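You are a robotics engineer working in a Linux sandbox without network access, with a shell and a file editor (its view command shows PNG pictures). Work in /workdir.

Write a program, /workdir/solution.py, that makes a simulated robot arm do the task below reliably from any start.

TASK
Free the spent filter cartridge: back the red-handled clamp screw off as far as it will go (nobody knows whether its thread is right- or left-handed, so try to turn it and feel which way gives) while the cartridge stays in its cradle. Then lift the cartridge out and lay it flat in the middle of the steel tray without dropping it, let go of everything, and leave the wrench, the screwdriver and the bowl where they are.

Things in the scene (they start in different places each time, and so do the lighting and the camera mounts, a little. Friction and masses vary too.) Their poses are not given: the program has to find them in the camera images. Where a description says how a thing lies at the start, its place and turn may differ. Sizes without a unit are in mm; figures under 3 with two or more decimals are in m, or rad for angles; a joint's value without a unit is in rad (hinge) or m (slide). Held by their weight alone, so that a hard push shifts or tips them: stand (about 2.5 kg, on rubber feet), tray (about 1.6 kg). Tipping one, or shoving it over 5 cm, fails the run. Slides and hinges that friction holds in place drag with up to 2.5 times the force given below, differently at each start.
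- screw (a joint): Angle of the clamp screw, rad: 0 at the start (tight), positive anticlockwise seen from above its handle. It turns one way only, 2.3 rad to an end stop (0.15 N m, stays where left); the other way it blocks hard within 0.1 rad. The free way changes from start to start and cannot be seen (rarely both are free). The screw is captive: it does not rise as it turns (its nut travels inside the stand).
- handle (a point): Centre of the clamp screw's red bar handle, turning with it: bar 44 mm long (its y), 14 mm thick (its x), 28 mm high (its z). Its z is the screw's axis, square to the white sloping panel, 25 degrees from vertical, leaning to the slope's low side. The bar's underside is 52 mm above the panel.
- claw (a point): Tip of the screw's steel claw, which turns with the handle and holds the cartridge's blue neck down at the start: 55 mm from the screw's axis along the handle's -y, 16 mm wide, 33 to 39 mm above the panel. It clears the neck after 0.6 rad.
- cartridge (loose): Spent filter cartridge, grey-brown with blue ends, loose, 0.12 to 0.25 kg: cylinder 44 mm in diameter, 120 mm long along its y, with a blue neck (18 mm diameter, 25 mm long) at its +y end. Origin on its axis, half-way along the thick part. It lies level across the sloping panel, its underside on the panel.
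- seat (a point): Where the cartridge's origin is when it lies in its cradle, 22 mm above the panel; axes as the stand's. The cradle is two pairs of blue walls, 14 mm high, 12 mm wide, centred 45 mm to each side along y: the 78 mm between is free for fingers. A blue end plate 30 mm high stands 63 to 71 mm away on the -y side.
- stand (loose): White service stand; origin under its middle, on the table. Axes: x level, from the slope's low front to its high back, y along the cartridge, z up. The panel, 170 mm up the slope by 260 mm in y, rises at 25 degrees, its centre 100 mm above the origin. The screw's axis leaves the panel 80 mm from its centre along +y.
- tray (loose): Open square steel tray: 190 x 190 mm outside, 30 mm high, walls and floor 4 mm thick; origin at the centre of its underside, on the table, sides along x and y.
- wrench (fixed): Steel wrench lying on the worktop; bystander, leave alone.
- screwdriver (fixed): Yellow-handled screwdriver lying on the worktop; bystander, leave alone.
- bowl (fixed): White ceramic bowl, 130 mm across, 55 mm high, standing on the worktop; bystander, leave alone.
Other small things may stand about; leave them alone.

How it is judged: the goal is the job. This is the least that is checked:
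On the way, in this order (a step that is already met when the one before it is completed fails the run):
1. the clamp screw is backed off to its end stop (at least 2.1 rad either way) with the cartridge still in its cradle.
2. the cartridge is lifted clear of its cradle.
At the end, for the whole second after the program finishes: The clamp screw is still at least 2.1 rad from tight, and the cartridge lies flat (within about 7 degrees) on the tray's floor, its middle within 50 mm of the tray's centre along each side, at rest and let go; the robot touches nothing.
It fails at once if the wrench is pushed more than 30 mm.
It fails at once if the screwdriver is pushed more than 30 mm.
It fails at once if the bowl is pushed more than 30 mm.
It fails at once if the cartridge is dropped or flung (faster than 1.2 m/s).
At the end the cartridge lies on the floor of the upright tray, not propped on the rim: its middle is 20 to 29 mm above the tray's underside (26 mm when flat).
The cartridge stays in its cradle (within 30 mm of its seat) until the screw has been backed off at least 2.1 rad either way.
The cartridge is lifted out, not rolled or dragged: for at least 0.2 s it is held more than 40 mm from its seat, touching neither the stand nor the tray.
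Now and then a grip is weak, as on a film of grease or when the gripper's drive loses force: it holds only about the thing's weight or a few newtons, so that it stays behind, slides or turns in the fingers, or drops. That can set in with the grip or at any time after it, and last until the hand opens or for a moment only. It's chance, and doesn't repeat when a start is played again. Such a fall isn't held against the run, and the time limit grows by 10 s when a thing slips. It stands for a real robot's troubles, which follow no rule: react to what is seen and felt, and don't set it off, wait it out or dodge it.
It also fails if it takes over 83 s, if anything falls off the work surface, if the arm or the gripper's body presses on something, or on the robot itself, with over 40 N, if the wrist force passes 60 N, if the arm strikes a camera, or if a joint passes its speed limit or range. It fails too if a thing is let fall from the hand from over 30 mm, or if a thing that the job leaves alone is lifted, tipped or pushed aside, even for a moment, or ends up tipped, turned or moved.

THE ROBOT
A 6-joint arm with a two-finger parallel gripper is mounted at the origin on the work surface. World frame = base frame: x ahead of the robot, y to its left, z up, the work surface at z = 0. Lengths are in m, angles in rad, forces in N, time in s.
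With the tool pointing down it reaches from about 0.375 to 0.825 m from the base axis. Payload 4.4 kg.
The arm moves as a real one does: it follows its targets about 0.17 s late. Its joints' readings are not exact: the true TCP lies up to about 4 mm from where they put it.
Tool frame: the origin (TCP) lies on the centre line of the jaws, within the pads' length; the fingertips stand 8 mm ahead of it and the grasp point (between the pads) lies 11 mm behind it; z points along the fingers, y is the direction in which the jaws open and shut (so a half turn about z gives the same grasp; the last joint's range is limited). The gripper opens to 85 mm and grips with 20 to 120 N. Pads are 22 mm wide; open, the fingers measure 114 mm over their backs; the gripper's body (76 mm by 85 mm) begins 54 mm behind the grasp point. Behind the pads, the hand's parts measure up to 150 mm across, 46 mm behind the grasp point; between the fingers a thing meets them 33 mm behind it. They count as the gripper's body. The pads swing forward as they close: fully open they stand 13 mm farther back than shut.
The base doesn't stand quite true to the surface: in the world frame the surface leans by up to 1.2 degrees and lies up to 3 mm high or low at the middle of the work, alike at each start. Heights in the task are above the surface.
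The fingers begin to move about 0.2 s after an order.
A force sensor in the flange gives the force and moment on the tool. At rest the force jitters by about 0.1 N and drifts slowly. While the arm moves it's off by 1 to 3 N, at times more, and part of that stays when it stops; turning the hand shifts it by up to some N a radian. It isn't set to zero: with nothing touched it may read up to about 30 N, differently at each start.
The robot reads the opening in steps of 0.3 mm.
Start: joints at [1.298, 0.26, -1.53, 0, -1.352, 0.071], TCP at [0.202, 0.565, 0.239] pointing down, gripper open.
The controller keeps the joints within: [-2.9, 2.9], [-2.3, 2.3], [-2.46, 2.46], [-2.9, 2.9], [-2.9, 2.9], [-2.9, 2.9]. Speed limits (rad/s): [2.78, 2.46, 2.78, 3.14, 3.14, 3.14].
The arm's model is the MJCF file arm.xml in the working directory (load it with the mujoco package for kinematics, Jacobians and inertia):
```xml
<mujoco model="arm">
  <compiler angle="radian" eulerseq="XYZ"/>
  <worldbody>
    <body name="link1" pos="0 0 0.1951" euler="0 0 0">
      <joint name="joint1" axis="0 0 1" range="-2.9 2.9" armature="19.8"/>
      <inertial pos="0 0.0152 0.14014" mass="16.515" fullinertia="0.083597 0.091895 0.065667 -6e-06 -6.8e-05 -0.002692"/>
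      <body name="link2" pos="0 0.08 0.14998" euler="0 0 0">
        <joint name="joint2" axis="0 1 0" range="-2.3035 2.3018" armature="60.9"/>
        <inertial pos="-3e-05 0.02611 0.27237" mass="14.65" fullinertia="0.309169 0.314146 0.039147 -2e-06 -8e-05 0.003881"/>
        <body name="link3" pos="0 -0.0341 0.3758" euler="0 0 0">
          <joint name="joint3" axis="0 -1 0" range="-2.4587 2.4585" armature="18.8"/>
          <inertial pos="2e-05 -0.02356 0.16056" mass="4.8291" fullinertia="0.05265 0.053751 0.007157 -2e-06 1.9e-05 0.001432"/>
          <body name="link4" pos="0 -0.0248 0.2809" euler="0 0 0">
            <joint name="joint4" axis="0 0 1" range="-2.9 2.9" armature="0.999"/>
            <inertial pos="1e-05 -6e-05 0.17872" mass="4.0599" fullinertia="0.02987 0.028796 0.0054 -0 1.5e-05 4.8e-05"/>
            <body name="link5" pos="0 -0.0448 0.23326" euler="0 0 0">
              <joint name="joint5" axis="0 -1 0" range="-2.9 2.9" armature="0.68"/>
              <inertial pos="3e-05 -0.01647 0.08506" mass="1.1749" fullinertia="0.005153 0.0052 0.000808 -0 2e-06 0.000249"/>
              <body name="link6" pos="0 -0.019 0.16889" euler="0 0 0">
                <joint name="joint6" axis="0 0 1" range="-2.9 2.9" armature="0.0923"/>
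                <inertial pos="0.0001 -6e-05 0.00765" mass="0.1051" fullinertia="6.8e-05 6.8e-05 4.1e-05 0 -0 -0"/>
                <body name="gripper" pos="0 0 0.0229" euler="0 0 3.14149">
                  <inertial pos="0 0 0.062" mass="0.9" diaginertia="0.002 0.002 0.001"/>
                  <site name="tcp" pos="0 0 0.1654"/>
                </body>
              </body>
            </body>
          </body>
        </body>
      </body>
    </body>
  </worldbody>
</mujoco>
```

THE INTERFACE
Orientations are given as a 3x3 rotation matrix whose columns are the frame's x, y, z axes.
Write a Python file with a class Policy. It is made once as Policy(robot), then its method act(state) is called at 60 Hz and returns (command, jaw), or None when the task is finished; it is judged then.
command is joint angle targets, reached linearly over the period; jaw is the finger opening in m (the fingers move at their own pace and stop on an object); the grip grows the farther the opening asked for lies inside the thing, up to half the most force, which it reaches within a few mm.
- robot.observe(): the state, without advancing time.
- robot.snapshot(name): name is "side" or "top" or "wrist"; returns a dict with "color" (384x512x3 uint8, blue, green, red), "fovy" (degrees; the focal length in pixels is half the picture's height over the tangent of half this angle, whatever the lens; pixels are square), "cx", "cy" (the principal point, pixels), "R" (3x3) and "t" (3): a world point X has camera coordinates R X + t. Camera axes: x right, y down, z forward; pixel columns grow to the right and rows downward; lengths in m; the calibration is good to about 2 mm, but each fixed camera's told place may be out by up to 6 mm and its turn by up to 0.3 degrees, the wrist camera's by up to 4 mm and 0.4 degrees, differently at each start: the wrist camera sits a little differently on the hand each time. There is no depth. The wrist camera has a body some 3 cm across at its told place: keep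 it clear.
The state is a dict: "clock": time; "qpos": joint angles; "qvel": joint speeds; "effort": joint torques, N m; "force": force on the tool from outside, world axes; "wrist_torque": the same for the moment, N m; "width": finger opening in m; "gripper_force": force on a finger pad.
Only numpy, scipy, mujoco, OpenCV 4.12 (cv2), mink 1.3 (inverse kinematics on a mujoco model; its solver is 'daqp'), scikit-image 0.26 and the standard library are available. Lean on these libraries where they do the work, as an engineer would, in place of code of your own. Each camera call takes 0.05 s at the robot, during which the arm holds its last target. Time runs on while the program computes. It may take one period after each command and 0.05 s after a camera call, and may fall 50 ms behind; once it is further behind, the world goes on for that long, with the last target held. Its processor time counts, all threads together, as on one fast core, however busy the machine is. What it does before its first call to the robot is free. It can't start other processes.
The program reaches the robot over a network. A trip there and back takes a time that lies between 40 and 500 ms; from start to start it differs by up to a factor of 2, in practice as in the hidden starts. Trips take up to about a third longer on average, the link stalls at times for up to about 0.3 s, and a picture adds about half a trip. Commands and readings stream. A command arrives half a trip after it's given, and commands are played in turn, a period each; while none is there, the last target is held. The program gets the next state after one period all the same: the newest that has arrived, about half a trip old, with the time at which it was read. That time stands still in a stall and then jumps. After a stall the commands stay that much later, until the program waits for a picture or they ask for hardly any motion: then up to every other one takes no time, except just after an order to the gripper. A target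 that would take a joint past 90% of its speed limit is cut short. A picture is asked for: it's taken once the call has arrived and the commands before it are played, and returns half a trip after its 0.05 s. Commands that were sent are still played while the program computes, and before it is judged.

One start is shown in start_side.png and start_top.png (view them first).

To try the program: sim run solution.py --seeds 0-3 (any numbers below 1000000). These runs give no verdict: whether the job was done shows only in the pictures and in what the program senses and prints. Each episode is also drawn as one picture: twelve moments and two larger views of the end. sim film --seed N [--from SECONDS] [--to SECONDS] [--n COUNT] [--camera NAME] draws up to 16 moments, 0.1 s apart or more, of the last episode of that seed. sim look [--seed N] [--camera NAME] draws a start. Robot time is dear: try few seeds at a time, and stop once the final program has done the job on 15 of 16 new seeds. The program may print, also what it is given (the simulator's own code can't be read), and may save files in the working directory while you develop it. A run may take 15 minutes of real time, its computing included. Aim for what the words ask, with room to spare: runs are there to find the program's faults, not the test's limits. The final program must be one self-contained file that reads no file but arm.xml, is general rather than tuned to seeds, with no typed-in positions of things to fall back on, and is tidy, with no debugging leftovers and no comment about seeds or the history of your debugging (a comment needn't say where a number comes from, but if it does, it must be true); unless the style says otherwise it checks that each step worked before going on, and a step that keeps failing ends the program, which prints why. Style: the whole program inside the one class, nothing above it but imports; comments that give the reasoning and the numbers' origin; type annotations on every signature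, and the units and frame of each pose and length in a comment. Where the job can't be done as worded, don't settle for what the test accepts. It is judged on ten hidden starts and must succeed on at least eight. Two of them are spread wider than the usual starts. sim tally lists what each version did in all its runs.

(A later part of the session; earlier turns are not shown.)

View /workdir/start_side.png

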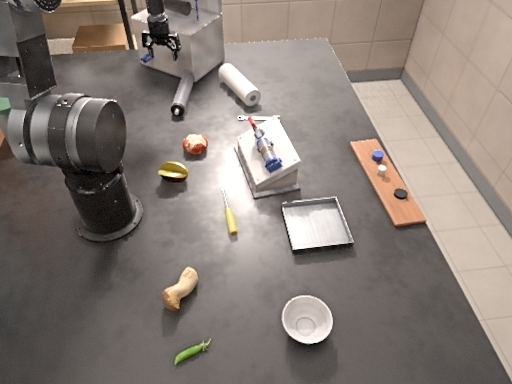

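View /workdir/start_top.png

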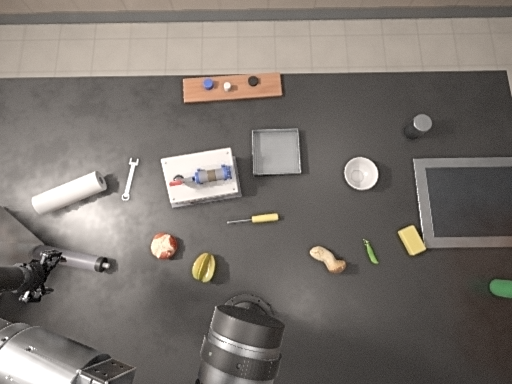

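```bash
cd /workdir; cat > solution.py <<'E'
import itertools
from collections import deque
from collections.abc import Callable, Generator
from typing import Any

import cv2
import mink
import mujoco
import numpy as np
from scipy import ndimage
from scipy.optimize import least_squares
from scipy.spatial.transform import Rotation


class Policy:
    """Back the clamp screw off by feel, then move the filter cartridge to the tray.

    The fixed cameras find the stand and the tray roughly; the wrist camera, fitted
    with models of known size, finds them to a millimetre or two; the force sensor
    settles the rest. The job is one generator that yields once per control period.

    Units are m, rad, s, N and N m. A pose is a 4x4 matrix, in the world frame unless
    its comment says otherwise. The other frames are:
      tool       origin at the TCP, z along the fingers, y the way the jaws move
      panel      origin at the panel's centre, x up the slope, z out of the panel
      handle     origin at the bar's centre, y along the bar, z the screw's axis
      cartridge  origin in the middle of the thick part, y towards the neck
      tray       origin at the centre of the underside, z up
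    """

    Array = np.ndarray
    Steps = Generator[None, None, Any]
    # Outline samples in a model's frame: points (m), tangents, the direction in which
    # the named colour falls off, and that colour.
    Edge = tuple[np.ndarray, np.ndarray, np.ndarray, str]

    DT = 1 / 60  # s, control period

    # Sizes from the task description, m and rad.
    SLOPE = np.radians(25)
    PANEL_HEIGHT = 0.100  # panel's centre above the table
    PANEL_HALF = np.array([0.085, 0.130])  # panel frame
    HANDLE_AT = np.array([0.0, 0.080, 0.066])  # panel frame: 52 mm + half of 28 mm up
    HANDLE_HALF = np.array([0.007, 0.022, 0.014])  # handle frame
    SCREW_TRAVEL = 2.3
    RADIUS = 0.022  # of the cartridge
    TRAY_HALF, TRAY_HEIGHT, TRAY_WALL = 0.095, 0.030, 0.004
    OPEN = 0.085  # widest opening of the jaws

    # Sizes measured in wrist-camera pictures, m.
    SEAT_AT = np.array([0.0, -0.045, 0.022])  # panel frame
    BAND, RING_FROM, RING_TO = 0.015, 0.0465, 0.0585  # brown and blue, along cartridge y
    BEVEL = 0.0015  # rounding of the panel's and the handle's edges

    # Joint moves, rad/s and rad/s^2. The speeds stay under 70 % of the limits; the
    # shoulder (joint 2) overshoots and sticks unless it is accelerated gently.
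    SPEED = np.array([1.6, 1.2, 1.4, 1.8, 1.8, 2.1])
    ACCELERATION = np.array([3.0, 1.2, 2.0, 5.0, 5.0, 8.0])
    JOINT_RANGE = np.array([2.9, 2.3, 2.46, 2.9, 2.9, 2.9]) - 0.01  # rad, either way

    BLOCKED_TORQUE = 0.65  # N m; the screw drags with at most 2.5 x 0.15 = 0.375
    BUMP_FORCE = 12.0  # N; well over the sensor's error in motion, well under 40 N
    TOUCH_FORCE = 4.0  # N; over the sensor's error when creeping
    CLEAR_HEIGHT = 0.235  # m; a cartridge held this high clears the handle (0.18) by 3 cm

    class Failure(Exception):
        """A step that could not be done; the text says why."""

    class View:
        """One picture with its calibration and its colour channels."""

        def __init__(self, shot: dict[str, Any], wrist: bool) -> None:
            self.wrist = wrist
            self.rotation, self.offset = np.array(shot["R"]), np.array(shot["t"])
            self.height, self.width = shot["color"].shape[:2]
            self.focal = self.height / 2 / np.tan(np.radians(shot["fovy"]) / 2)  # px
            self.centre = np.array([shot["cx"], shot["cy"]])  # px
            # Error of the told mount: shift (m) and rotation vector (rad), camera frame.
            self.error = np.zeros(6)
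            b, g, r = cv2.split(shot["color"].astype(np.float32))
            self.channel = {
                "white": np.minimum(np.minimum(r, g), b),
                "red": np.maximum(r - g, 0),
                "blue": np.maximum(b - r, 0),
                "brown": np.maximum(r - b, 0),
            }

        def extrinsics(self) -> tuple[np.ndarray, np.ndarray]:
            """World-to-camera rotation and offset (m), corrected for the mount's error."""
            turn = cv2.Rodrigues(self.error[3:])[0]
            return turn @ self.rotation, turn @ self.offset + self.error[:3]

        def eye(self) -> np.ndarray:
            """The camera's place, world frame, m."""
            rotation, offset = self.extrinsics()
            return -rotation.T @ offset

        def project(self, points: np.ndarray) -> np.ndarray:
            """Pixels (column, row) of world points (m)."""
            rotation, offset = self.extrinsics()
            local = points @ rotation.T + offset
            return local[..., :2] / np.maximum(local[..., 2:], 1e-3) * self.focal + self.centre

        def unproject(self, pixel: np.ndarray, heights: np.ndarray) -> np.ndarray:
            """World points (m) on a pixel's ray at the given world heights (m)."""
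            ray = self.extrinsics()[0].T @ np.append((pixel - self.centre) / self.focal, 1)
            eye = self.eye()
            return eye + np.multiply.outer((heights - eye[2]) / ray[2], ray)

        def sees(self, pixels: np.ndarray) -> np.ndarray:
            """Whether pixels are in the picture and, on the wrist, clear of the open hand."""
            u, v = pixels[..., 0], pixels[..., 1]
            seen = (u > 2) & (u < self.width - 3) & (v > 2) & (v < self.height - 3)
            if self.wrist:  # the hand's outline, read off the wrist pictures
                seen &= (v < 242) | ((u > 195) & (u < 372) & (v < 335))
            return seen

        @staticmethod
        def sample(image: np.ndarray, pixels: np.ndarray) -> np.ndarray:
            """Interpolated values of an image at pixels (column, row)."""
            return ndimage.map_coordinates(image, [pixels[..., 1], pixels[..., 0]], order=1, mode="nearest")

    # ------------------------------------------------------------------ interface

    def __init__(self, robot: Any) -> None:
        self.robot = robot
        self.arm = mink.Configuration(mujoco.MjModel.from_xml_path("arm.xml"))
        self.tcp_task = mink.FrameTask("tcp", "site", position_cost=1.0, orientation_cost=0.5)
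        self.state: dict[str, Any] = {}
        self.target = np.zeros(6)  # joint targets, rad
        self.home = np.zeros(6)  # joints at the start, rad: out of the fixed cameras' way
        self.jaw = self.OPEN  # opening asked for, m
        self.wrenches: deque[np.ndarray] = deque(maxlen=12)  # force and moment, world axes
        self.zero = np.zeros(6)  # their reading with nothing touched, world axes
        self.turning_bias = np.zeros(3)  # force offset that turns with the hand, tool frame
        self.mount_error = np.zeros(6)  # of the wrist camera, see View.error
        self.panel = np.eye(4)  # pose
        self.tray = np.eye(4)  # pose
        self.screw = 0.0  # rad, anticlockwise from tight
        self.job = self._job()

    def act(self, state: dict[str, Any]) -> tuple[np.ndarray, float] | None:
        self.state = state
        self.wrenches.append(np.concatenate([state["force"], state["wrist_torque"]]))
        try:
            next(self.job)
        except StopIteration:
            return None
        return self.target.copy(), self.jaw

    def _job(self) -> Steps:
        self.target, self.home = np.array(self.state["qpos"]), np.array(self.state["qpos"])
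        try:
            yield from self._survey()
            yield from self._back_off_screw()
            yield from self._move_cartridge()
            self._say("done: the screw is at its end stop and the cartridge lies in the tray")
        except self.Failure as failure:
            self._say(f"giving up: {failure}")

    def _say(self, text: str) -> None:
        print(f"{self.state['clock']:5.1f} s  {text}")

    # ------------------------------------------------------------------- geometry

    @staticmethod
    def _pose(shift: Any = (0, 0, 0), turn: Any = (0, 0, 0)) -> Array:
        """Pose from a shift (m) and a rotation vector (rad), both in the parent frame."""
        pose = np.eye(4)
        pose[:3, :3] = cv2.Rodrigues(np.array(turn, float))[0]
        pose[:3, 3] = shift
        return pose

    @staticmethod
    def _apply(pose: Array, points: Array) -> Array:
        """Points (m) given in a pose's own frame, in that pose's parent frame."""
        return points @ pose[:3, :3].T + pose[:3, 3]

    @staticmethod
    def _unit(vectors: Array) -> Array:
        return vectors / np.maximum(np.linalg.norm(vectors, axis=-1, keepdims=True), 1e-9)

    def _facing(self, frame: Array, place: Any, heading: float) -> Array:
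        """Tool pose at a place (m) in a frame, pointing down that frame's z, with the
        tool's x at the heading (rad) from the frame's x."""
        return frame @ self._pose(place, (0, 0, heading)) @ self._pose(turn=(np.pi, 0, 0))

    def _table(self) -> Array:
        """The stand's own pose: its xy plane is the table's surface."""
        return self.panel @ self._pose(turn=(0, self.SLOPE, 0)) @ self._pose((0, 0, -self.PANEL_HEIGHT))

    def _handle(self, angle: float) -> Array:
        """The handle's pose at a screw angle (rad)."""
        return self.panel @ self._pose(self.HANDLE_AT, (0, 0, angle))

    def _lying(self, centre: Array, axis: Array) -> Array:
        """Cartridge pose from its centre (m) and axis, world frame, with its z uppermost."""
        side = self._unit(np.cross(axis, (1e-6, 0, 1)))
        pose = self._pose(centre)
        pose[:3, :3] = np.column_stack([side, axis, np.cross(side, axis)])
        return pose

    # ----------------------------------------------------------------- kinematics

    def _tcp(self, joints: Array) -> Array:
        """Tool pose at the joint angles (rad)."""
        self.arm.update(joints)
        return self.arm.get_transform_frame_to_world("tcp", "site").as_matrix()

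    def _solve(self, pose: Array, joints: Array) -> Array:
        """Joint angles (rad) for a tool pose, on the branch of the given ones."""
        self.arm.update(joints)
        self.tcp_task.set_target(mink.SE3.from_matrix(pose))
        for _ in range(40):
            step = mink.solve_ik(self.arm, [self.tcp_task], 1.0, "daqp", damping=1e-6, limits=[])
            size = np.abs(step).max()
            self.arm.integrate_inplace(step, min(1.0, 0.5 / max(size, 1e-9)))
            if size < 1e-3:  # Newton steps: what is left is of the order of its square
                break
        return self.arm.q.copy()

    def _configurations(self, pose: Array, symmetry: float = 2 * np.pi) -> list[Array]:
        """Elbow-up joint angles (rad) within range for a tool pose, or for that pose
        turned about the tool's z by multiples of the symmetry (rad); nearest first."""
        bearing = np.arctan2(pose[1, 3], pose[0, 3])
        spin = bearing - np.arctan2(pose[1, 0], pose[0, 0])
        joints = self._solve(pose, np.array([bearing, 0.1, -1.8, 0.0, -1.2, spin]))
        if np.abs(self._tcp(joints) - pose).max() > 1e-3:
            return []
        turned = [joints + np.eye(6)[5] * symmetry * k for k in range(-6, 7)]
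        within = [q for q in turned if np.all(np.abs(q) < self.JOINT_RANGE)]
        return sorted(within, key=lambda q: abs(q[5] - self.target[5]))

    def _reach(self, pose: Array, symmetry: float = 2 * np.pi) -> Array:
        """The nearest of _configurations; fails if there is none."""
        options = self._configurations(pose, symmetry)
        if not options:
            raise self.Failure(f"the tool cannot reach {pose[:3, 3].round(3)}")
        return options[0]

    # --------------------------------------------------------------------- motion

    def _wait(self, seconds: float) -> Steps:
        for _ in range(round(seconds / self.DT)):
            yield

    def _settle(self) -> Steps:
        """Wait, 1.5 s at most, until the readings show the arm still at its target."""
        for _ in range(90):
            near = np.abs(self.state["qpos"] - self.target).max() < 0.01
            if near and np.abs(self.state["qvel"]).max() < 0.01:
                return
            yield

    def _ramp(self, goal: Array, shortest: float) -> Array:
        """Minimum-jerk progress (0 to 1) per period for a move to the goal joints (rad)
        lasting at least `shortest` s. Its peak speed and acceleration are 1.875 d/T
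        and 5.77 d/T^2."""
        span = np.abs(goal - self.target)
        seconds = max(shortest, *(1.875 * span / self.SPEED), *np.sqrt(5.77 * span / self.ACCELERATION))
        u = np.linspace(0, 1, int(seconds / self.DT) + 2)[1:]
        return u**3 * (10 - 15 * u + 6 * u**2)

    def _swing(self, goal: Array) -> Steps:
        """Move through free space, straight in joint space, to the goal joints (rad)."""
        start = self.target
        for progress in self._ramp(goal, 0.4):
            self.target = start + progress * (goal - start)
            yield

    def _glide(self, goal: Array, speed: float, stop: Callable[[], bool] | None = None) -> Steps:
        """Move the TCP in a straight line to the goal pose at a peak speed (m/s).
        Returns False if `stop` ended the move early."""
        start = self._tcp(self.target)
        shift = goal[:3, 3] - start[:3, 3]
        turn = Rotation.from_matrix(start[:3, :3].T @ goal[:3, :3]).as_rotvec()
        seconds = max(0.4, 1.875 * np.linalg.norm(shift) / speed)
        for progress in self._ramp(self._solve(goal, self.target), seconds):
            if stop is not None and stop():
                return False
            pose = self._pose(progress * shift) @ start @ self._pose(turn=progress * turn)
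            self.target = self._solve(pose, self.target)
            yield
        return True

    def _approach(self, goal: Array) -> Steps:
        """Glide to the goal pose, feeling for obstacles. On a bump, go back and return False."""
        start = self._tcp(self.target)
        self._tare()
        yield from self._glide(goal, 0.15, self._bumped)
        for _ in range(15):  # the arm arrives a quarter of a second after its target
            if self._bumped():
                self._say("bumped into something")
                self.target = np.array(self.state["qpos"])
                yield from self._glide(start, 0.2)
                return False
            yield
        yield from self._settle()
        return True

    def _withdraw(self, distance: float) -> Steps:
        """Move back along the fingers by a distance (m)."""
        yield from self._glide(self._tcp(self.target) @ self._pose((0, 0, -distance)), 0.25)

    def _open(self, width: float) -> Steps:
        """Open (or narrow) the empty jaws to a width (m) and wait until they are there."""
        self.jaw = width
        for _ in range(150):
            if abs(self.state["width"] - width) < 0.003:
                return
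            yield
        raise self.Failure("the jaws do not open")

    def _close(self, size: float) -> Steps:
        """Grip a thing of a size (m), letting the hand centre itself on it.
        Returns whether it is held at that width."""
        self._tare()
        self.jaw = size - 0.008  # a few mm inside the thing gives the full grip
        widths: deque[float] = deque(maxlen=15)
        for tick in range(180):
            widths.append(self.state["width"])
            if tick > 45 and np.ptp(widths) < 0.0004:
                break
            self._comply()
            yield
        return abs(self.state["width"] - size) < 0.004

    # ---------------------------------------------------------------------- touch

    def _wrench(self, periods: int) -> Array:
        """Mean force and moment of the last periods, world axes, less the part of the
        sensor's offset that turns with the hand."""
        reading = np.mean(list(self.wrenches)[-periods:], axis=0)
        reading[:3] -= self._tcp(self.state["qpos"])[:3, :3] @ self.turning_bias
        return reading

    def _tare(self) -> None:
        self.zero = self._wrench(8)

    def _load(self) -> Array:
        """Force and moment on the tool since the last tare, world axes."""
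        return self._wrench(3) - self.zero

    def _bumped(self) -> bool:
        return bool(np.linalg.norm(self._load()[:3]) > self.BUMP_FORCE)

    def _comply(self) -> None:
        """Yield to the force on the tool for one period. The gain is low because the
        arm is stiff and the loop has about 0.3 s of delay; 2 N is sensor error."""
        force = self._load()[:3]
        excess = np.linalg.norm(force) - 2.0
        if excess > 0:
            shift = self._unit(force) * min(0.00012 * excess, 0.004) * self.DT  # m, world frame
            self.target = self._solve(self._pose(shift) @ self._tcp(self.target), self.target)

    # --------------------------------------------------------------------- vision

    def _look(self, camera: str = "wrist") -> View:
        view = self.View(self.robot.snapshot(camera), camera == "wrist")
        if view.wrist:
            view.error = self.mount_error
        return view

    def _box_edges(self, centre: Array, half: Array, eye: Array, colour: str, count: int, sides: bool) -> list[Edge]:
        """Silhouette of a box with rounded edges, seen from the eye (all in m, model
        frame). Without `sides`, only the edges of its top face."""
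        edges = []
        for along, first, second in itertools.product(range(3), (-1, 1), (-1, 1)):
            across = [(along + 1) % 3, (along + 2) % 3]
            corner = np.zeros(3)
            corner[across] = first, second
            faces_seen = (corner * (eye - centre) > half)[across]
            if faces_seen.sum() != 1 or not (sides or (corner[2] > 0 and eye[2] > centre[2])):
                continue
            tangent = np.eye(3)[along]
            core = centre + corner * (half - self.BEVEL) + np.outer(np.linspace(-0.8, 0.8, count), tangent * half)
            outward = self._unit(np.cross(tangent, core - eye))
            outward *= np.sign(outward @ corner)[:, None]
            edges.append((core + self.BEVEL * outward, np.tile(tangent, (count, 1)), outward, colour))
        return edges

    def _stand_edges(self, eye: Array) -> list[Edge]:
        """Top faces of the panel and the tight handle, panel frame. Their sides are left
        out: the panel's merge with the stand's body and the handle's reflect the panel."""
        slab = np.append(self.PANEL_HALF, 0.005)
        return (self._box_edges(np.array([0, 0, -slab[2]]), slab, eye, "white", 20, False)
                + self._box_edges(self.HANDLE_AT, self.HANDLE_HALF, eye, "red", 6, False))

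    def _handle_edges(self, eye: Array) -> list[Edge]:
        """The handle's silhouette, handle frame."""
        return self._box_edges(np.zeros(3), self.HANDLE_HALF, eye, "red", 10, True)

    def _cartridge_edges(self, eye: Array) -> list[Edge]:
        """Borders of the brown band and of the blue rings, cartridge frame."""
        axis = np.array([0.0, 1.0, 0.0])
        facing = np.arctan2(eye[0], eye[2])
        horizon = np.arccos(min(self.RADIUS / np.hypot(eye[0], eye[2]), 0.9))
        edges = []
        for low, high, colour in ((-self.BAND, self.BAND, "brown"), (self.RING_FROM, self.RING_TO, "blue"),
                                  (-self.RING_TO, -self.RING_FROM, "blue")):
            angles = facing + horizon * np.linspace(-0.75, 0.75, 9)
            radial = np.column_stack([np.sin(angles), 0 * angles, np.cos(angles)])
            for y, sign in ((low, -1), (high, 1)):
                edges.append((self.RADIUS * radial + y * axis, np.cross(axis, radial), np.tile(sign * axis, (9, 1)), colour))
            ys = np.linspace(low + 0.003, high - 0.003, 5)
            for angle in (facing - horizon, facing + horizon):
                outward = np.tile([np.sin(angle), 0, np.cos(angle)], (5, 1))
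                edges.append((self.RADIUS * outward + np.outer(ys, axis), np.tile(axis, (5, 1)), outward, colour))
        return edges

    def _find_edges(self, view: View, pose: Array, edges: list[Edge], reach: int) -> tuple[Array, Array, Array, int]:
        """Search `reach` px across a model's outline for the sharpest fall of colour.
        Returns the matched model points (m), the pixels found, the search directions,
        and how many samples were in view."""
        points, tangents, outwards = (np.vstack([edge[k] for edge in edges]) for k in range(3))
        colours = np.concatenate([[edge[3]] * len(edge[0]) for edge in edges])
        pixels, along, out = (view.project(self._apply(pose, points + 0.001 * d)) for d in (0, tangents, outwards))
        normals = self._unit((along - pixels)[:, ::-1] * (1, -1))
        normals *= np.sign(np.sum((out - pixels) * normals, axis=1))[:, None]
        offsets = np.arange(-reach - 2, reach + 2.1, 0.25)
        falls = np.zeros((len(points), len(offsets)))
        for colour in set(colours):
            rows = colours == colour
            profiles = view.sample(view.channel[colour], pixels[rows, None] + offsets[:, None] * normals[rows, None])
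            falls[rows] = -4 * ndimage.gaussian_filter1d(profiles, 3.5, axis=1, order=1)  # levels per px
        found = pixels + offsets[falls.argmax(axis=1), None] * normals
        good = view.sees(found) & (falls.max(axis=1) > 3)  # above the pictures' noise
        return points[good], found[good], normals[good], int(view.sees(pixels).sum())

    def _fit(self, views: list[View], pose: Array, outline: Callable[[Array], list[Edge]], spread: Any,
             reaches: tuple[int, ...], calibrate: bool = False) -> tuple[Array, float]:
        """Refine a model's pose until its outline lies on the edges in the pictures.

        `spread` is how far the guess may be out: 3 shifts (m) and 3 turns (rad) in the
        model's frame. With `calibrate`, the wrist camera's mount error is fitted too.
        Returns the pose and the share of the visible outline that lies within 2 px.
        """
        # The mount is out by up to 4 mm and 0.4 degrees: take half of that as typical.
        spread = np.concatenate([spread, [0.002] * 3 + [0.0035] * 3 if calibrate else []])

        def misses(x: np.ndarray, matches: list) -> np.ndarray:
            change = x * spread
            trial = pose @ self._pose(change[:3], change[3:6])
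            errors = []
            for view, (points, found, normals, _) in zip(views, matches):
                if calibrate:
                    view.error = change[6:]
                errors.append(np.sum((view.project(self._apply(trial, points)) - found) * normals, axis=1))
            return np.concatenate(errors)

        def cost(x: np.ndarray, matches: list, scale: float) -> np.ndarray:
            # Cauchy loss on the edges only, so that stray edges lose their pull but the prior does not.
            errors = misses(x, matches)
            return np.append(np.sign(errors) * np.sqrt(np.log1p((errors / scale) ** 2)), x)

        x, best = np.zeros(len(spread)), pose
        for reach in reaches:
            matches = [self._find_edges(view, best, outline(self._apply(np.linalg.inv(best), view.eye())), reach)
                       for view in views]
            x = least_squares(cost, x, args=(matches, max(1.0, reach / 3)), ftol=1e-3, max_nfev=12).x
            best = pose @ self._pose(x[:3] * spread[:3], x[3:6] * spread[3:6])
        agreeing = np.sum(np.abs(misses(x, matches)) < 2)
        return best, agreeing / max(sum(match[3] for match in matches), 20)

    def _spot_stand(self, view: View) -> tuple[Array, float]:
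        """Rough panel pose and its score (0 to 1): the red blob and the yaw that put both
        blue rings and the white panel where they belong."""
        red, blue, white = (view.channel[name] for name in ("red", "blue", "white"))
        blue, white = np.clip(blue / 30, 0, 1), np.clip((white - 90) / 60, 0, 1)
        rings = self.SEAT_AT + [(0, y, 0.015) for y in (-0.053, 0.053)]  # panel frame
        bare = np.array([(x, y, 0) for x in (-0.065, 0.065) for y in np.linspace(-0.11, 0.11, 5)])
        yaws = np.arange(-np.pi, np.pi, 0.02)
        turns = Rotation.from_euler("ZY", np.column_stack([yaws, np.full_like(yaws, -self.SLOPE)])).as_matrix()
        height = self.PANEL_HEIGHT + self.HANDLE_AT[2] * np.cos(self.SLOPE)
        _, _, stats, centres = cv2.connectedComponentsWithStats((red > 50).astype(np.uint8))
        best = np.eye(4), 0.0
        for area, pixel in zip(stats[1:, cv2.CC_STAT_AREA], centres[1:]):
            if not 10 < area < 250:  # the handle covers about 60 px of a fixed camera
                continue
            handle = view.unproject(pixel, np.array(height))
            scores = np.ones(len(yaws))
            for image, points in ((blue, rings), (white, bare)):
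                world = handle + (points - self.HANDLE_AT) @ turns.transpose(0, 2, 1)
                scores *= view.sample(image, view.project(world)).mean(axis=1)
            if scores.max() > best[1]:
                pose = np.eye(4)
                pose[:3, :3] = Rotation.from_matrix(turns[scores > 0.9 * scores.max()]).mean().as_matrix()
                pose[:3, 3] = handle - pose[:3, :3] @ self.HANDLE_AT
                best = pose, float(scores.max())
        return best

    def _spot_tray(self, view: View, frame: Array, half: tuple[float, float], step: float, yaws: Array) -> tuple[Array, float]:
        """Tray pose and score (0 to 1). The picture is redrawn on the plane of the rim,
        `step` m a pixel, over +-`half` m about a frame on the table, and searched at the
        yaws (rad, in that frame) for a square with an edge along all four sides. Steel
        may be lighter or darker than the table, so the edges' sign is ignored."""
        xs, ys = (np.arange(-h - 0.14, h + 0.14, step) for h in half)  # 0.14: half the diagonal
        grid = np.stack([*np.meshgrid(xs, ys), np.full((len(ys), len(xs)), self.TRAY_HEIGHT)], axis=-1)
        pixels = view.project(self._apply(frame, grid))
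        shade = np.log(view.sample(view.channel["white"], pixels) + 20)
        gx, gy = (cv2.Sobel(shade, cv2.CV_32F, *order) * view.sees(pixels) for order in ((1, 0), (0, 1)))
        side = (self.TRAY_HALF - self.TRAY_WALL / 2) / step  # px from the centre to the rim
        margin = round(0.14 / step)
        rows, columns = len(ys) - 2 * margin, len(xs) - 2 * margin
        best = frame, 0.0
        for yaw in yaws:
            scores = np.ones((rows, columns), np.float32)
            for angle in (yaw, yaw + np.pi / 2):
                c, s = float(np.cos(angle)), float(np.sin(angle))
                edge = np.clip((np.abs(c * gx + s * gy) - np.abs(c * gy - s * gx)) / 0.8, 0, 1)
                edge = cv2.GaussianBlur(edge, (0, 0), 0.003 / step)  # bridges the wall's two edges
                for sign in (-1, 1):
                    spots = [sign * side * np.array([c, s]) + t * side * np.array([-s, c]) for t in np.linspace(-0.9, 0.9, 15)]
                    scores *= sum(edge[j:j + rows, i:i + columns] for i, j in np.rint(spots).astype(int) + margin) / 15
            row, column = np.unravel_index(scores.argmax(), scores.shape)
            score = float(scores[row, column]) ** 0.25
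            if score > best[1]:
                best = frame @ self._pose((xs[column + margin], ys[row + margin], 0), (0, 0, yaw)), score
        return best

    def _match_cartridge(self, views: list[View], centres: Array, axes: Array) -> tuple[Array, float]:
        """Of all pairs of centres (m) and axes, world frame, the cartridge pose whose
        blue-grey-brown-grey-blue stripes best match the pictures, and its score (about 1
        for each picture that shows it)."""
        stripes = {"brown": (-0.010, 0.0, 0.010), "grey": (-0.040, -0.022, 0.022, 0.040), "blue": (-0.0525, 0.0525)}
        scores = np.zeros((len(centres), len(axes)))
        for view in views:
            masks = {"brown": np.clip((view.channel["brown"] - 8) / 14, 0, 1), "blue": np.clip((view.channel["blue"] - 10) / 25, 0, 1)}
            masks["grey"] = 1 - np.maximum(masks["brown"], masks["blue"])
            if not view.wrist:  # the fixed cameras are out by a few pixels
                masks = {name: cv2.blur(cv2.dilate(mask, np.ones((3, 3))), (3, 3)) for name, mask in masks.items()}
            sight = (view.eye() - centres)[:, None]
            up = self._unit(sight - np.sum(sight * axes, axis=-1, keepdims=True) * axes)
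            score = np.ones_like(scores)
            for name, ys in stripes.items():
                pixels = view.project(centres[:, None] + self.RADIUS * up + np.multiply.outer(ys, axes)[:, None])
                seen = view.sees(pixels)
                score *= np.sum(view.sample(masks[name], pixels) * seen, axis=0) / (seen.sum(axis=0) + 0.2)
            # The neck tells the two ends apart.
            neck = view.sample(masks["blue"], view.project(centres[:, None] + 0.009 * up + 0.078 * axes))
            scores += score * (1 + 0.2 * neck)
        i, j = np.unravel_index(scores.argmax(), scores.shape)
        return self._lying(centres[i], axes[j]), float(scores[i, j])

    def _spot_cartridge(self, views: list[View]) -> Array | None:
        """Rough pose of the cartridge wherever it lies: try each brown blob that has blue
        near it, at every height from the table to the top of the stand."""
        table = self._table()
        yaws, pitches = np.meshgrid(np.arange(0, 2 * np.pi, 0.1), (0, -0.2, 0.2, -0.4, 0.4))
        axes = np.stack([np.cos(yaws) * np.cos(pitches), np.sin(yaws) * np.cos(pitches), np.sin(pitches)], -1).reshape(-1, 3)
        best, best_score = None, 0.5
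        for view in views:
            scale = view.focal / np.linalg.norm(view.eye() - (view.unproject(view.centre, np.array(0.05))))  # px per m
            to_blue = cv2.distanceTransform((view.channel["blue"] < 30).astype(np.uint8), cv2.DIST_L2, 3)
            band = (view.channel["brown"] > 16) & (view.channel["red"] < 35)
            _, _, stats, blobs = cv2.connectedComponentsWithStats(cv2.morphologyEx(band.astype(np.uint8), cv2.MORPH_OPEN, np.ones((3, 3))))
            for area, pixel in zip(stats[1:, cv2.CC_STAT_AREA], blobs[1:]):
                band_share = area / (0.030 * 0.044 * scale**2)
                if not 0.15 < band_share < 4 or to_blue[round(pixel[1]), round(pixel[0])] > 0.08 * scale:
                    continue
                centres = view.unproject(pixel, np.arange(0.01, 0.18, 0.006))
                centres = centres[self._clearance(centres) > self.RADIUS - 0.012]
                centres = centres[self._clearance(centres) < self.RADIUS + 0.015]  # it rests on something
                if len(centres):
                    pose, score = self._match_cartridge(views, centres, axes @ table[:3, :3].T)
                    if score > best_score:
                        best, best_score = pose, score
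        return best

    def _fit_cartridge(self, views: list[View], guess: Array, slack: float) -> Array | None:
        """Cartridge pose refined from a guess that may be `slack` m out, or None."""
        tilt = slack / 0.06  # the same error at its ends, rad
        pose, share = self._fit(views, guess, self._cartridge_edges, [slack] * 3 + [tilt, 1e-4, tilt], (14, 7, 3))
        return self._lying(pose[:3, 3], pose[:3, 1]) if share > 0.5 else None

    def _clearance(self, points: Array) -> Array:
        """Distance (m) of world points (m) from the table, the stand, its fittings and the tray."""
        table, rim = self._table(), self.TRAY_HALF - self.TRAY_WALL / 2
        seat = self.panel @ self._pose(self.SEAT_AT * (1, 1, 0))
        # Boxes: a frame, then the centre and the half sizes in it, m.
        boxes = [(table, (0, 0, -1), (2, 2, 1)),
                 (table, (0, 0, 0.03), (0.085, 0.135, 0.03)),  # the stand's foot
                 (self.panel, (0, 0, -0.03), (*self.PANEL_HALF, 0.03)),
                 (self._handle(self.screw), (0, 0, -0.026), (0.008, 0.022, 0.04)),  # handle and stem
                 (self._handle(self.screw), (0, -0.028, -0.03), (0.008, 0.028, 0.003)),  # claw
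                 (seat, (0, -0.067, 0.015), (0.025, 0.004, 0.015)),  # end plate
                 (self.tray, (0, 0, 0), (rim, rim, self.TRAY_WALL))]
        for a, b in itertools.product((-1, 1), repeat=2):
            boxes.append((seat, (0.027 * a, 0.045 * b, 0.007), (0.004, 0.006, 0.007)))  # cradle wall
            boxes.append((self.tray @ self._pose(turn=(0, 0, (a + 2 * b + 1) * np.pi / 4)),
                          (rim, 0, 0), (self.TRAY_WALL / 2, self.TRAY_HALF, self.TRAY_HEIGHT)))
        distances = []
        for frame, centre, half in boxes:
            beyond = np.abs(self._apply(np.linalg.inv(frame), points) - centre) - half
            distances.append(np.linalg.norm(np.maximum(beyond, 0), axis=-1) + np.minimum(beyond.max(axis=-1), 0))
        return np.min(distances, axis=0)

    # --------------------------------------------------------------------- survey

    def _survey(self) -> Steps:
        """Find the stand and the tray, and calibrate the wrist camera and force sensor."""
        fixed = [self._look("top"), self._look("side")]
        self.panel, score = self._spot_stand(fixed[0])
        if score < 0.5:
            self.panel, score = max((self.panel, score), self._spot_stand(fixed[1]), key=lambda found: found[1])
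        if score < 0.25:
            raise self.Failure("the stand is not to be seen")
        tray_view = yield from self._find_tray(fixed)

        for _ in range(3):
            views, rests = [], []
            for joints in self._stand_viewpoints():
                yield from self._swing(joints)
                yield from self._settle()
                yield from self._wait(0.1)
                rests.append((self._tcp(self.state["qpos"])[:3, :3], np.mean(self.wrenches, axis=0)[:3]))
                views.append(self._look())
            # First as it would stand on a level table, then freely: the table leans by up to 0.02 rad.
            self.panel, _ = self._fit(views, self.panel, self._stand_edges, [0.01, 0.01, 0.004, 0.005, 0.005, 0.05], (24, 12))
            self.panel, share = self._fit(views, self.panel, self._stand_edges, [0.005] * 3 + [0.015] * 3, (8, 4, 3), True)
            if share > 0.7:
                break
        else:
            raise self.Failure("the stand's outline does not fit the wrist camera's pictures")
        self.mount_error = views[0].error
        (turn_a, force_a), (turn_b, force_b) = rests
        self.turning_bias = np.linalg.lstsq(turn_a - turn_b, force_a - force_b, rcond=0.3)[0]

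        # With the table's plane and the camera's mount known, measure the tray again.
        tray_view.error = self.mount_error
        table = self._table()
        local = np.linalg.inv(table) @ self.tray
        guess = table @ self._pose(local[:3, 3] * (1, 1, 0), (0, 0, np.arctan2(local[1, 0], local[0, 0])))
        self.tray, _ = self._spot_tray(tray_view, guess, (0.012, 0.012), 0.002, np.arange(-0.04, 0.05, 0.02))
        self._say(f"stand at {table[:3, 3].round(3)}, tray at {self.tray[:3, 3].round(3)}")

    def _find_tray(self, fixed: list[View]) -> Steps:
        """Find the tray in a fixed camera and confirm it from above; returns the wrist view."""
        workspace = self._pose((0.55, 0, 0))  # searched +-0.3 by +-0.6 m: the arm's reach
        for camera in fixed:
            guess, _ = self._spot_tray(camera, workspace, (0.3, 0.6), 0.004, np.arange(0, np.pi / 2, 0.05))
            bearing = np.arctan2(guess[1, 3], guess[0, 3])
            # From 0.3 m, and 4 cm back from the middle, the whole tray shows past the fingers.
            above = self._facing(self._pose(guess[:3, 3]), (0, 0, 0.3), bearing) @ self._pose((-0.04, 0, 0))
            options = self._configurations(above)
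            if not options:
                continue
            yield from self._swing(options[0])
            yield from self._settle()
            view = self._look()
            self.tray, score = self._spot_tray(view, guess, (0.03, 0.03), 0.003, np.arange(-0.09, 0.1, 0.03))
            if score > 0.2:
                return view
        raise self.Failure("the tray is not to be seen")

    def _stand_viewpoints(self) -> list[Array]:
        """Joint angles (rad) for two views of the whole panel, half a turn apart about the
        screw's direction, so that the camera's mount error shows and can be fitted."""
        for skew in (0.0, 0.4, -0.4):  # rad; a skew avoids the gap in the last joint's range
            poses = [self._facing(self.panel, (0, y, 0.19), heading + skew) for y, heading in ((0.02, np.pi / 2), (0.01, -np.pi / 2))]
            options = [self._configurations(pose) for pose in poses]
            if all(options):
                # The view nearer mid-range comes last: the handle is gripped from there.
                return sorted((found[0] for found in options), key=lambda q: -abs(q[5]))
        raise self.Failure("the stand is out of reach")

    # ---------------------------------------------------------------------- screw

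    def _back_off_screw(self) -> Steps:
        """Turn the screw to its end stop, gripping anew when the wrist runs out of range,
        the way tried is blocked, or the grip gives."""
        around = 0.066  # m; jaws this wide turn freely around the bar's 46 mm diagonal
        self.jaw = around
        yield from self._swing(self._reach(self._handle_grip() @ self._pose((0, 0, -0.05)), np.pi))
        yield from self._settle()
        if not (yield from self._approach(self._handle_grip())):
            raise self.Failure("something is in the way of the handle")
        # Turning the screw anticlockwise lowers joint 6: try the way with more room first.
        way, blocked = (1.0 if self.target[5] > 0 else -1.0), set()
        for _ in range(6):
            yield from self._align_with_handle(way)
            outcome = "slipped"
            if (yield from self._close(2 * self.HANDLE_HALF[0])):
                outcome = yield from self._turn(way)
                if outcome == "blocked" and abs(self.screw) < 0.3:
                    blocked.add(way)
                    way = -way
                    self._say(f"blocked at {self.screw:+.2f} rad: turning the other way")
                    if len(blocked) == 1 and self._has_room(self.target, way):
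                        outcome = yield from self._turn(way)
            yield from self._open(around)
            self._measure_screw()
            self._say(f"screw at {self.screw:+.2f} rad, {outcome}")
            if outcome == "blocked" and abs(self.screw) > self.SCREW_TRAVEL - 0.1:
                yield from self._withdraw(0.06)
                return
            if len(blocked) == 2:
                break
        yield from self._withdraw(0.06)
        raise self.Failure("the screw does not turn to its end stop")

    def _handle_grip(self) -> Array:
        """Tool pose, of the two the one nearer the present, with the jaws across the bar's
        thickness and the fingertips 5 mm above its underside, well over claw and cartridge."""
        grips = [self._facing(self._handle(self.screw), (0, 0, -0.001), heading) for heading in (np.pi / 2, -np.pi / 2)]
        across = self._tcp(self.target)[:3, 0]
        return max(grips, key=lambda grip: grip[:3, 0] @ across)

    def _has_room(self, joints: Array, way: float) -> bool:
        """Whether joint 6 can go from these joints (rad) to a little past the end stop."""
        return bool(abs(joints[5] - (way * (self.SCREW_TRAVEL + 0.12) - self.screw)) < self.JOINT_RANGE[5])

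    def _align_with_handle(self, way: float) -> Steps:
        """With the jaws open around the bar, take the grip that leaves room to turn this way."""
        options = self._configurations(self._handle_grip(), np.pi)
        if not options:
            raise self.Failure("the handle is out of reach")
        roomy = [joints for joints in options if self._has_room(joints, way)]
        goal = roomy[0] if roomy else max(options, key=lambda joints: way * joints[5])
        if np.abs(goal - self.target).max() > 0.001:
            yield from self._swing(goal)
            yield from self._settle()

    def _turn(self, way: float) -> Steps:
        """Turn the gripped screw one way (+1 anticlockwise), yielding to side forces.
        Returns "blocked", "slipped" or "out of range"."""
        axis = self.panel[:3, 2]
        grip_width, speed = self.state["width"], 0.0
        outcome = "out of range"
        while -way * self.target[5] < self.JOINT_RANGE[5] and way * self.screw < self.SCREW_TRAVEL + 0.3:
            if -way * self._load()[3:] @ axis > self.BLOCKED_TORQUE:
                outcome = "blocked"
                break
            if abs(self.state["width"] - grip_width) > 0.005 or np.linalg.norm(self._load()[:3]) > 30:
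                outcome = "slipped"  # the bar prises a weak grip open
                break
            # Creep wherever a stop may come, since the arm runs on for about 0.3 s.
            between_stops = 0.17 < way * self.screw < self.SCREW_TRAVEL - 0.2
            speed += np.clip((0.7 if between_stops else 0.15) - speed, -2.5 * self.DT, 2.5 * self.DT)
            self.screw += way * speed * self.DT
            self.target = self.target - np.eye(6)[5] * way * speed * self.DT
            self._comply()
            yield
        # Take back the lead of the target over the arm, which would wind up against a stop.
        lead = self.state["qpos"][5] - self.target[5]
        self.screw -= lead
        self.target = self.target + np.eye(6)[5] * lead
        yield from self._wait(0.2)
        return outcome

    def _measure_screw(self) -> None:
        """Read the screw's angle from the handle between the open jaws. The bar cannot
        have lagged the hand by a quarter turn, so the hand's angle picks the half turn."""
        view = self._look()
        fits = [self._fit([view], self._handle(self.screw + lag), self._handle_edges,
                          [0.002, 0.002, 0.002, 0.003, 0.003, 0.3], (16, 8, 3)) for lag in (0.0, -0.5, 0.5)]
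        pose, share = max(fits, key=lambda fit: fit[1])
        if share < 0.4:
            raise self.Failure("the handle is not to be seen between the jaws")
        turn = self._handle(self.screw)[:3, :3].T @ pose[:3, :3]
        self.screw += np.arctan2(turn[1, 0], turn[0, 0])

    # ------------------------------------------------------------------ cartridge

    def _move_cartridge(self) -> Steps:
        """Pick the cartridge up from wherever it is until it is seen resting in the tray."""
        guess: Policy.Array | None = self.panel @ self._pose(self.SEAT_AT)
        for _ in range(5):
            cartridge = yield from self._inspect_cartridge(guess)
            if self._is_placed(cartridge):
                return
            guess = yield from self._transfer(cartridge)
        if not self._is_placed((yield from self._inspect_cartridge(guess))):
            raise self.Failure("the cartridge could not be laid in the tray")

    def _is_placed(self, cartridge: Array) -> bool:
        """Whether this pose is flat on the tray's floor near its middle, with margins for
        the measurement: 42 of the 50 mm and 5 of the 7 degrees allowed."""
        local = np.linalg.inv(self.tray) @ cartridge
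        level = abs(local[2, 1]) < np.radians(5) and abs(local[2, 3] - self.TRAY_WALL - self.RADIUS) < 0.008
        return bool(level and np.abs(local[:2, 3]).max() < 0.042)

    def _travel(self, goal: Array) -> Steps:
        """Go to the goal joints (rad), over the stand if the direct way passes too near it."""
        path = np.array([self._tcp(q)[:3, 3] for q in np.linspace(self.target, goal, 20)])
        clearance = self._clearance(path)
        if clearance.min() < min(0.08, clearance[0] - 0.005, clearance[-1] - 0.005):
            for joints in (self.target, goal):
                pose = self._tcp(joints)
                pose[2, 3] = max(pose[2, 3], self.CLEAR_HEIGHT)
                yield from self._swing(self._solve(pose, joints))
        yield from self._swing(goal)

    def _inspect_cartridge(self, guess: Array | None) -> Steps:
        """Hover over the cartridge and return its pose once it is at rest. Without a guess
        (a pose), or when it is not where guessed, search for it first."""
        for _ in range(4):
            if guess is None:
                guess = yield from self._search_cartridge()
            self.jaw = self.OPEN
            yield from self._travel(self._reach(self._plan_grip(guess) @ self._pose((0, 0, -0.11)), np.pi))
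            yield from self._settle()
            last = None
            for _ in range(8):
                view = self._look()
                pose = self._fit_cartridge([view], guess, 0.004)
                if pose is None and (spotted := self._spot_cartridge([view])) is not None:
                    pose = self._fit_cartridge([view], spotted, 0.008)
                if pose is None:
                    break
                if last is not None and np.linalg.norm(pose[:3, 3] - last[:3, 3]) < 0.001:
                    return pose
                guess = last = pose
                yield from self._wait(0.2)
            guess = None
        raise self.Failure("the cartridge is not to be seen at rest")

    def _search_cartridge(self) -> Steps:
        """Rough pose of a lost cartridge from all cameras; if the arm hides it, from home."""
        for hidden in (False, True):
            if hidden:
                yield from self._travel(self.home)
            yield from self._settle()
            pose = self._spot_cartridge([self._look(camera) for camera in ("top", "side", "wrist")])
            if pose is not None:
                self._say(f"found the cartridge at {pose[:3, 3].round(3)}")
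                return pose
        raise self.Failure("the cartridge is lost")

    def _plan_grip(self, cartridge: Array) -> Array:
        """Tool pose across the cartridge that keeps the hand clear of what is around it:
        as deep, as central and as upright as that allows."""
        # Points on the hand, tool frame, m, with the jaws 60 mm apart: fingers, knuckles, body.
        rows = [(0.011, 0.030, 0.005), (0.011, 0.039, 0.005), (0.011, 0.041, -0.008), (0.011, 0.045, -0.020),
                (0.015, 0.055, -0.040), (0.020, 0.075, -0.057), (0.038, 0.043, -0.065), (0.080, 0.028, -0.125)]
        hand = np.array([(a * x, b * y, z) for x, y, z in rows for a in (-1, 0, 1) for b in (-1, 1)])
        grips, costs = [], []
        # The roll is about the cartridge's axis; the depth is the TCP's beyond that axis.
        for roll, shift, depth in itertools.product(np.radians(np.arange(-45, 46, 5)), (0, -0.015, 0.015, -0.03, 0.03), (0.009, 0.004, 0.0)):
            grips.append(self._facing(cartridge @ self._pose(turn=(0, roll, 0)), (0, shift, -depth), np.pi / 2))
            costs.append(0.001 * abs(roll) + 0.1 * abs(shift) - 0.6 * depth)  # in m of clearance
        clearances = self._clearance(np.array([self._apply(grip, hand) for grip in grips])).min(axis=1)
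        costs = np.array(costs) - np.minimum(clearances, 0.008)
        for index in np.argsort(costs)[:60]:
            hover = grips[index] @ self._pose((0, 0, -0.11))
            if clearances[index] > -0.001 and all(self._configurations(pose, np.pi) for pose in (grips[index], hover)):
                return grips[index]
        raise self.Failure("the cartridge lies where the hand cannot grip it")

    def _transfer(self, cartridge: Array) -> Steps:
        """One try at moving the cartridge from its pose to the tray. Returns the pose at
        which it should now lie, or None if it fell."""
        grip = self._tcp(self._reach(self._plan_grip(cartridge), np.pi))
        self.jaw = 0.060
        yield from self._swing(self._reach(grip @ self._pose((0, 0, -0.05))))
        yield from self._settle()
        if not (yield from self._approach(grip)):
            return cartridge
        if not (yield from self._close(2 * self.RADIUS)):
            self._say("the jaws did not close on the cartridge")
            yield from self._let_go()
            return cartridge
        grip = self._tcp(self.state["qpos"])
        held = np.linalg.inv(grip) @ cartridge  # cartridge pose, tool frame
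        held[1, 3] = 0.0  # the jaws have centred it

        # Out of the cradle along the fingers, then up clear of the handle.
        rise = (self.CLEAR_HEIGHT - cartridge[2, 3]) / -grip[2, 2]
        if not (yield from self._glide(grip @ self._pose((0, 0, -rise)), 0.25, self._dropped)):
            self._say("the cartridge slipped out while being lifted")
            yield from self._let_go()
            return cartridge

        place = self._plan_place(held)
        above = self._pose((0, 0, self.CLEAR_HEIGHT - place[2, 3])) @ place
        yield from self._swing(self._reach(above @ np.linalg.inv(held)))
        # 7 cm up, the cartridge clears the rim however it may have turned in the fingers.
        low = self._pose((0, 0, 0.07)) @ place
        if not self._dropped():
            yield from self._glide(low @ np.linalg.inv(held), 0.35, self._dropped)
            yield from self._settle()
        held = None if self._dropped() else self._measure_held(held)
        if held is None:
            self._say("the cartridge slipped out on the way")
            yield from self._let_go()
            return None
        yield from self._set_down(place, held)
        yield from self._let_go()
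        return place

    def _dropped(self) -> bool:
        """Whether the jaws have closed past the cartridge's diameter."""
        return bool(self.state["width"] < 2 * self.RADIUS - 0.005)

    def _let_go(self) -> Steps:
        yield from self._open(0.060)
        yield from self._withdraw(0.06)

    def _plan_place(self, held: Array) -> Array:
        """Cartridge pose on a diagonal of the tray, where its ends have most room and it
        cannot roll far from the middle: of the four, the one with the least wrist turn.
        `held` is its pose in the tool frame."""
        options = []
        for heading in np.pi / 4 + np.pi / 2 * np.arange(4):
            # Set back by 6 mm, the neck and the flat end are equally far from the walls.
            place = (self.tray @ self._pose((0, 0, self.TRAY_WALL + self.RADIUS), (0, 0, heading)) @ self._pose((0, -0.006, 0)))
            # Rolled about its axis so that the jaws are level.
            across = held[1, :3]  # the tool's y, cartridge frame
            place = place @ self._pose(turn=(0, np.arctan(across[2] / across[0]), 0))
            for joints in self._configurations(place @ np.linalg.inv(held))[:1]:
                if abs(joints[5]) < 2.7:  # leaves range for corrections
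                    options.append((abs(joints[5] - self.target[5]), place))
        if not options:
            raise self.Failure("the tray is out of reach")
        return min(options, key=lambda option: option[0])[1]

    def _measure_held(self, held: Array) -> Array | None:
        """The cartridge's pose in the tool frame as the wrist camera sees it now; it may
        have slid or pivoted between the pads since it was at `held`."""
        view = self._look()
        tool = self._tcp(self.state["qpos"])
        slides = np.array([(x, 0, z) for x in np.arange(-0.03, 0.031, 0.003) for z in np.arange(-0.006, 0.022, 0.003)])
        axes = Rotation.from_rotvec(np.outer(np.arange(-1.2, 1.21, 0.08), (0, 1, 0))).apply(held[:3, 1])
        guess, _ = self._match_cartridge([view], self._apply(tool, held[:3, 3] + slides), axes @ tool[:3, :3].T)
        for start in (tool @ held, guess):
            pose = self._fit_cartridge([view], start, 0.004)
            if pose is not None:
                break
        else:
            return held  # the jaws say it is there, and the touch on the floor is felt anyway
        seen = np.linalg.inv(tool) @ pose
        # Keep the roll about its axis, which cannot be seen, and the centring by the jaws.
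        axis = self._unit(seen[:3, 1] * (1, 0, 1) * np.sign(seen[0, 1] * held[0, 1]))
        pivot = np.cross(self._unit(held[:3, 1] * (1, 0, 1)), axis)[1]
        moved = self._pose(turn=(0, np.arcsin(pivot), 0)) @ held
        moved[:3, 3] = seen[:3, 3] * (1, 0, 1)
        return moved

    def _set_down(self, place: Array, held: Array) -> Steps:
        """Lower the cartridge (pose `held` in the tool frame) to the pose `place` until the
        floor is felt."""
        up = self.tray[:3, 2]
        goal = place @ np.linalg.inv(held)
        self._tare()
        # The floor's height is known to about 5 mm: creep from 8 mm above it to 8 mm below.
        yield from self._glide(self._pose(0.008 * up) @ goal, 0.15, self._bumped)
        yield from self._settle()
        if not self._bumped():
            self._tare()
            for _ in range(120):
                if self._load()[:3] @ up > self.TOUCH_FORCE:
                    break
                self.target = self._solve(self._pose(-0.008 * self.DT * up) @ self._tcp(self.target), self.target)
                yield
        self.target = np.array(self.state["qpos"])
E
cat > dev/wrap.py <<'E'

import pickle as _pk
_Base = Policy
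class Policy(_Base):
    def __init__(s, robot):
        s.log=[]; s.shots=[]; s.notes=[]
        outer=s
        class Rb:
            def snapshot(_, n):
                sh=robot.snapshot(n); outer.shots.append((n,outer.state['clock'],sh,outer.state['qpos'].copy())); return sh
            def observe(_): return robot.observe()
        super().__init__(Rb())
    def _fit(s,views,pose,outline,spread,reaches,calibrate=False):
        r=super()._fit(views,pose,outline,spread,reaches,calibrate)
        d=np.linalg.inv(pose)@r[0]
        s.notes.append((len(s.shots),outline.__name__,r[0],r[1]))
        if VERBOSE: print('      fit',outline.__name__,'share %.2f'%r[1],(d[:3,3]*1e3).round(1),Rotation.from_matrix(d[:3,:3]).as_rotvec().round(3), (views[0].error*1e3).round(1) if calibrate else '')
        return r
    def _spot_tray(s,*a):
        r=super()._spot_tray(*a)
        if VERBOSE: print('      tray',r[0][:3,3].round(4),'%.2f'%r[1])
        return r
    def _set_down(s,place,held):
        r=yield from super()._set_down(place,held)
        print('      held',(held[:3,3]*1e3).round(1),held[:3,1].round(3),'touch at',((np.linalg.inv(s.tray)@s._tcp(s.state['qpos'])@held)[:3,3]*1e3).round(1),'F',s._load()[:3].round(1))
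        return r
    def _is_placed(s,c):
        l=np.linalg.inv(s.tray)@c; r=super()._is_placed(c)
        if np.abs(l[:2,3]).max()<.1: print('      in tray',(l[:3,3]*1e3).round(1),'tilt %.1f'%np.degrees(l[2,1]),r)
        return r
    def act(s,st):
        try: r=super().act(st)
        except Exception:
            import traceback; print(traceback.format_exc()); r=None
        s.log.append((st,s.target.copy(),s.jaw,s.screw,s._load(),s._tcp(st['qpos']),s._tcp(s.target)))
        if r is None:
            fn='data/r_%s_%.0f_%.0f.pkl'%(TAG,s.panel[0,3]*1e3,s.panel[1,3]*1e3); print('   ',fn)
            _pk.dump(dict(log=s.log,shots=s.shots,notes=s.notes,panel=s.panel,tray=s.tray,mount=s.mount_error),open(fn,'wb'))
            return None
        return INJECT(s,st,r)
E
cat > dev/mk.sh <<'E'
#!/bin/bash
# usage: mk.sh TAG VERBOSE [inject file]
{ cat solution.py; echo "TAG='$1'; VERBOSE=$2"; echo "INJECT=lambda s,st,r:r"; [ -n "$3" ] && cat $3; cat dev/wrap.py; } > dev/run.py
E
chmod +x dev/mk.sh
cat > dev/off1.py <<'E'
import sys,glob,pickle,time; sys.path.insert(0,'.')
from solution import *
np.set_printoptions(precision=3,suppress=True,linewidth=170)
for f in sorted(glob.glob('data/s1*')):
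    d=pickle.load(open(f,'rb')); P=Policy(None); V=P.View
    for c in('top','side'):
        t=time.time(); pose,sc=P._spot_stand(V(d[c],False)); t1=time.time()
        tr,s2=P._spot_tray(V(d[c],False),P._pose((.55,0,0)),(.3,.6),.004,np.arange(0,np.pi/2,.05)); print(c,pose[:3,3],sc,tr[:3,3],np.arctan2(tr[1,0],tr[0,0]),s2,t1-t,time.time()-t1)
        if c=='top': P.panel=pose; P.tray=tr
    views=[V(d['w'][i],True) for i in(1,5)]; t=time.time()
    P.panel,s=P._fit(views,P.panel,P._stand_edges,[0.01, 0.01, 0.004, 0.005, 0.005, 0.05], (24, 12));print(s)
    P.panel,s=P._fit(views,P.panel,P._stand_edges,[0.005] * 3 + [0.015] * 3, (8, 4, 3), True)
    print(s,P._handle(0)[:3,3]*1e3,P._table()[:3,2:].T*1e3,views[0].error*1e3,time.time()-t)
    for i in range(6):
        v=V(d['w'][i],True); v.error=views[0].error; t=time.time()
        c=P._fit_cartridge([v],P.panel@P._pose(P.SEAT_AT),.004); t1=time.time(); s=P._spot_cartridge([v]); t2=time.time()
        h,sh=P._fit([v],P._handle(0),P._handle_edges,[0.002, 0.002, 0.002, 0.003, 0.003, 0.3], (16, 8, 3))
        L=lambda c:None if c is None else ((np.linalg.inv(P.panel)@c)[:3,[3,1]].T*[[1e3],[1]]).ravel()
        print(i,L(c),L(s),L(h),'%.2f %.3f %.3f'%(sh,t1-t,t2-t1))
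    print(L(P._spot_cartridge([V(d[c],False) for c in('top','side')])))
    t=time.time();g=P._plan_grip(P.panel@P._pose(P.SEAT_AT));print(np.linalg.inv(P.panel)@g,time.time()-t)
E
python dev/off1.py
```

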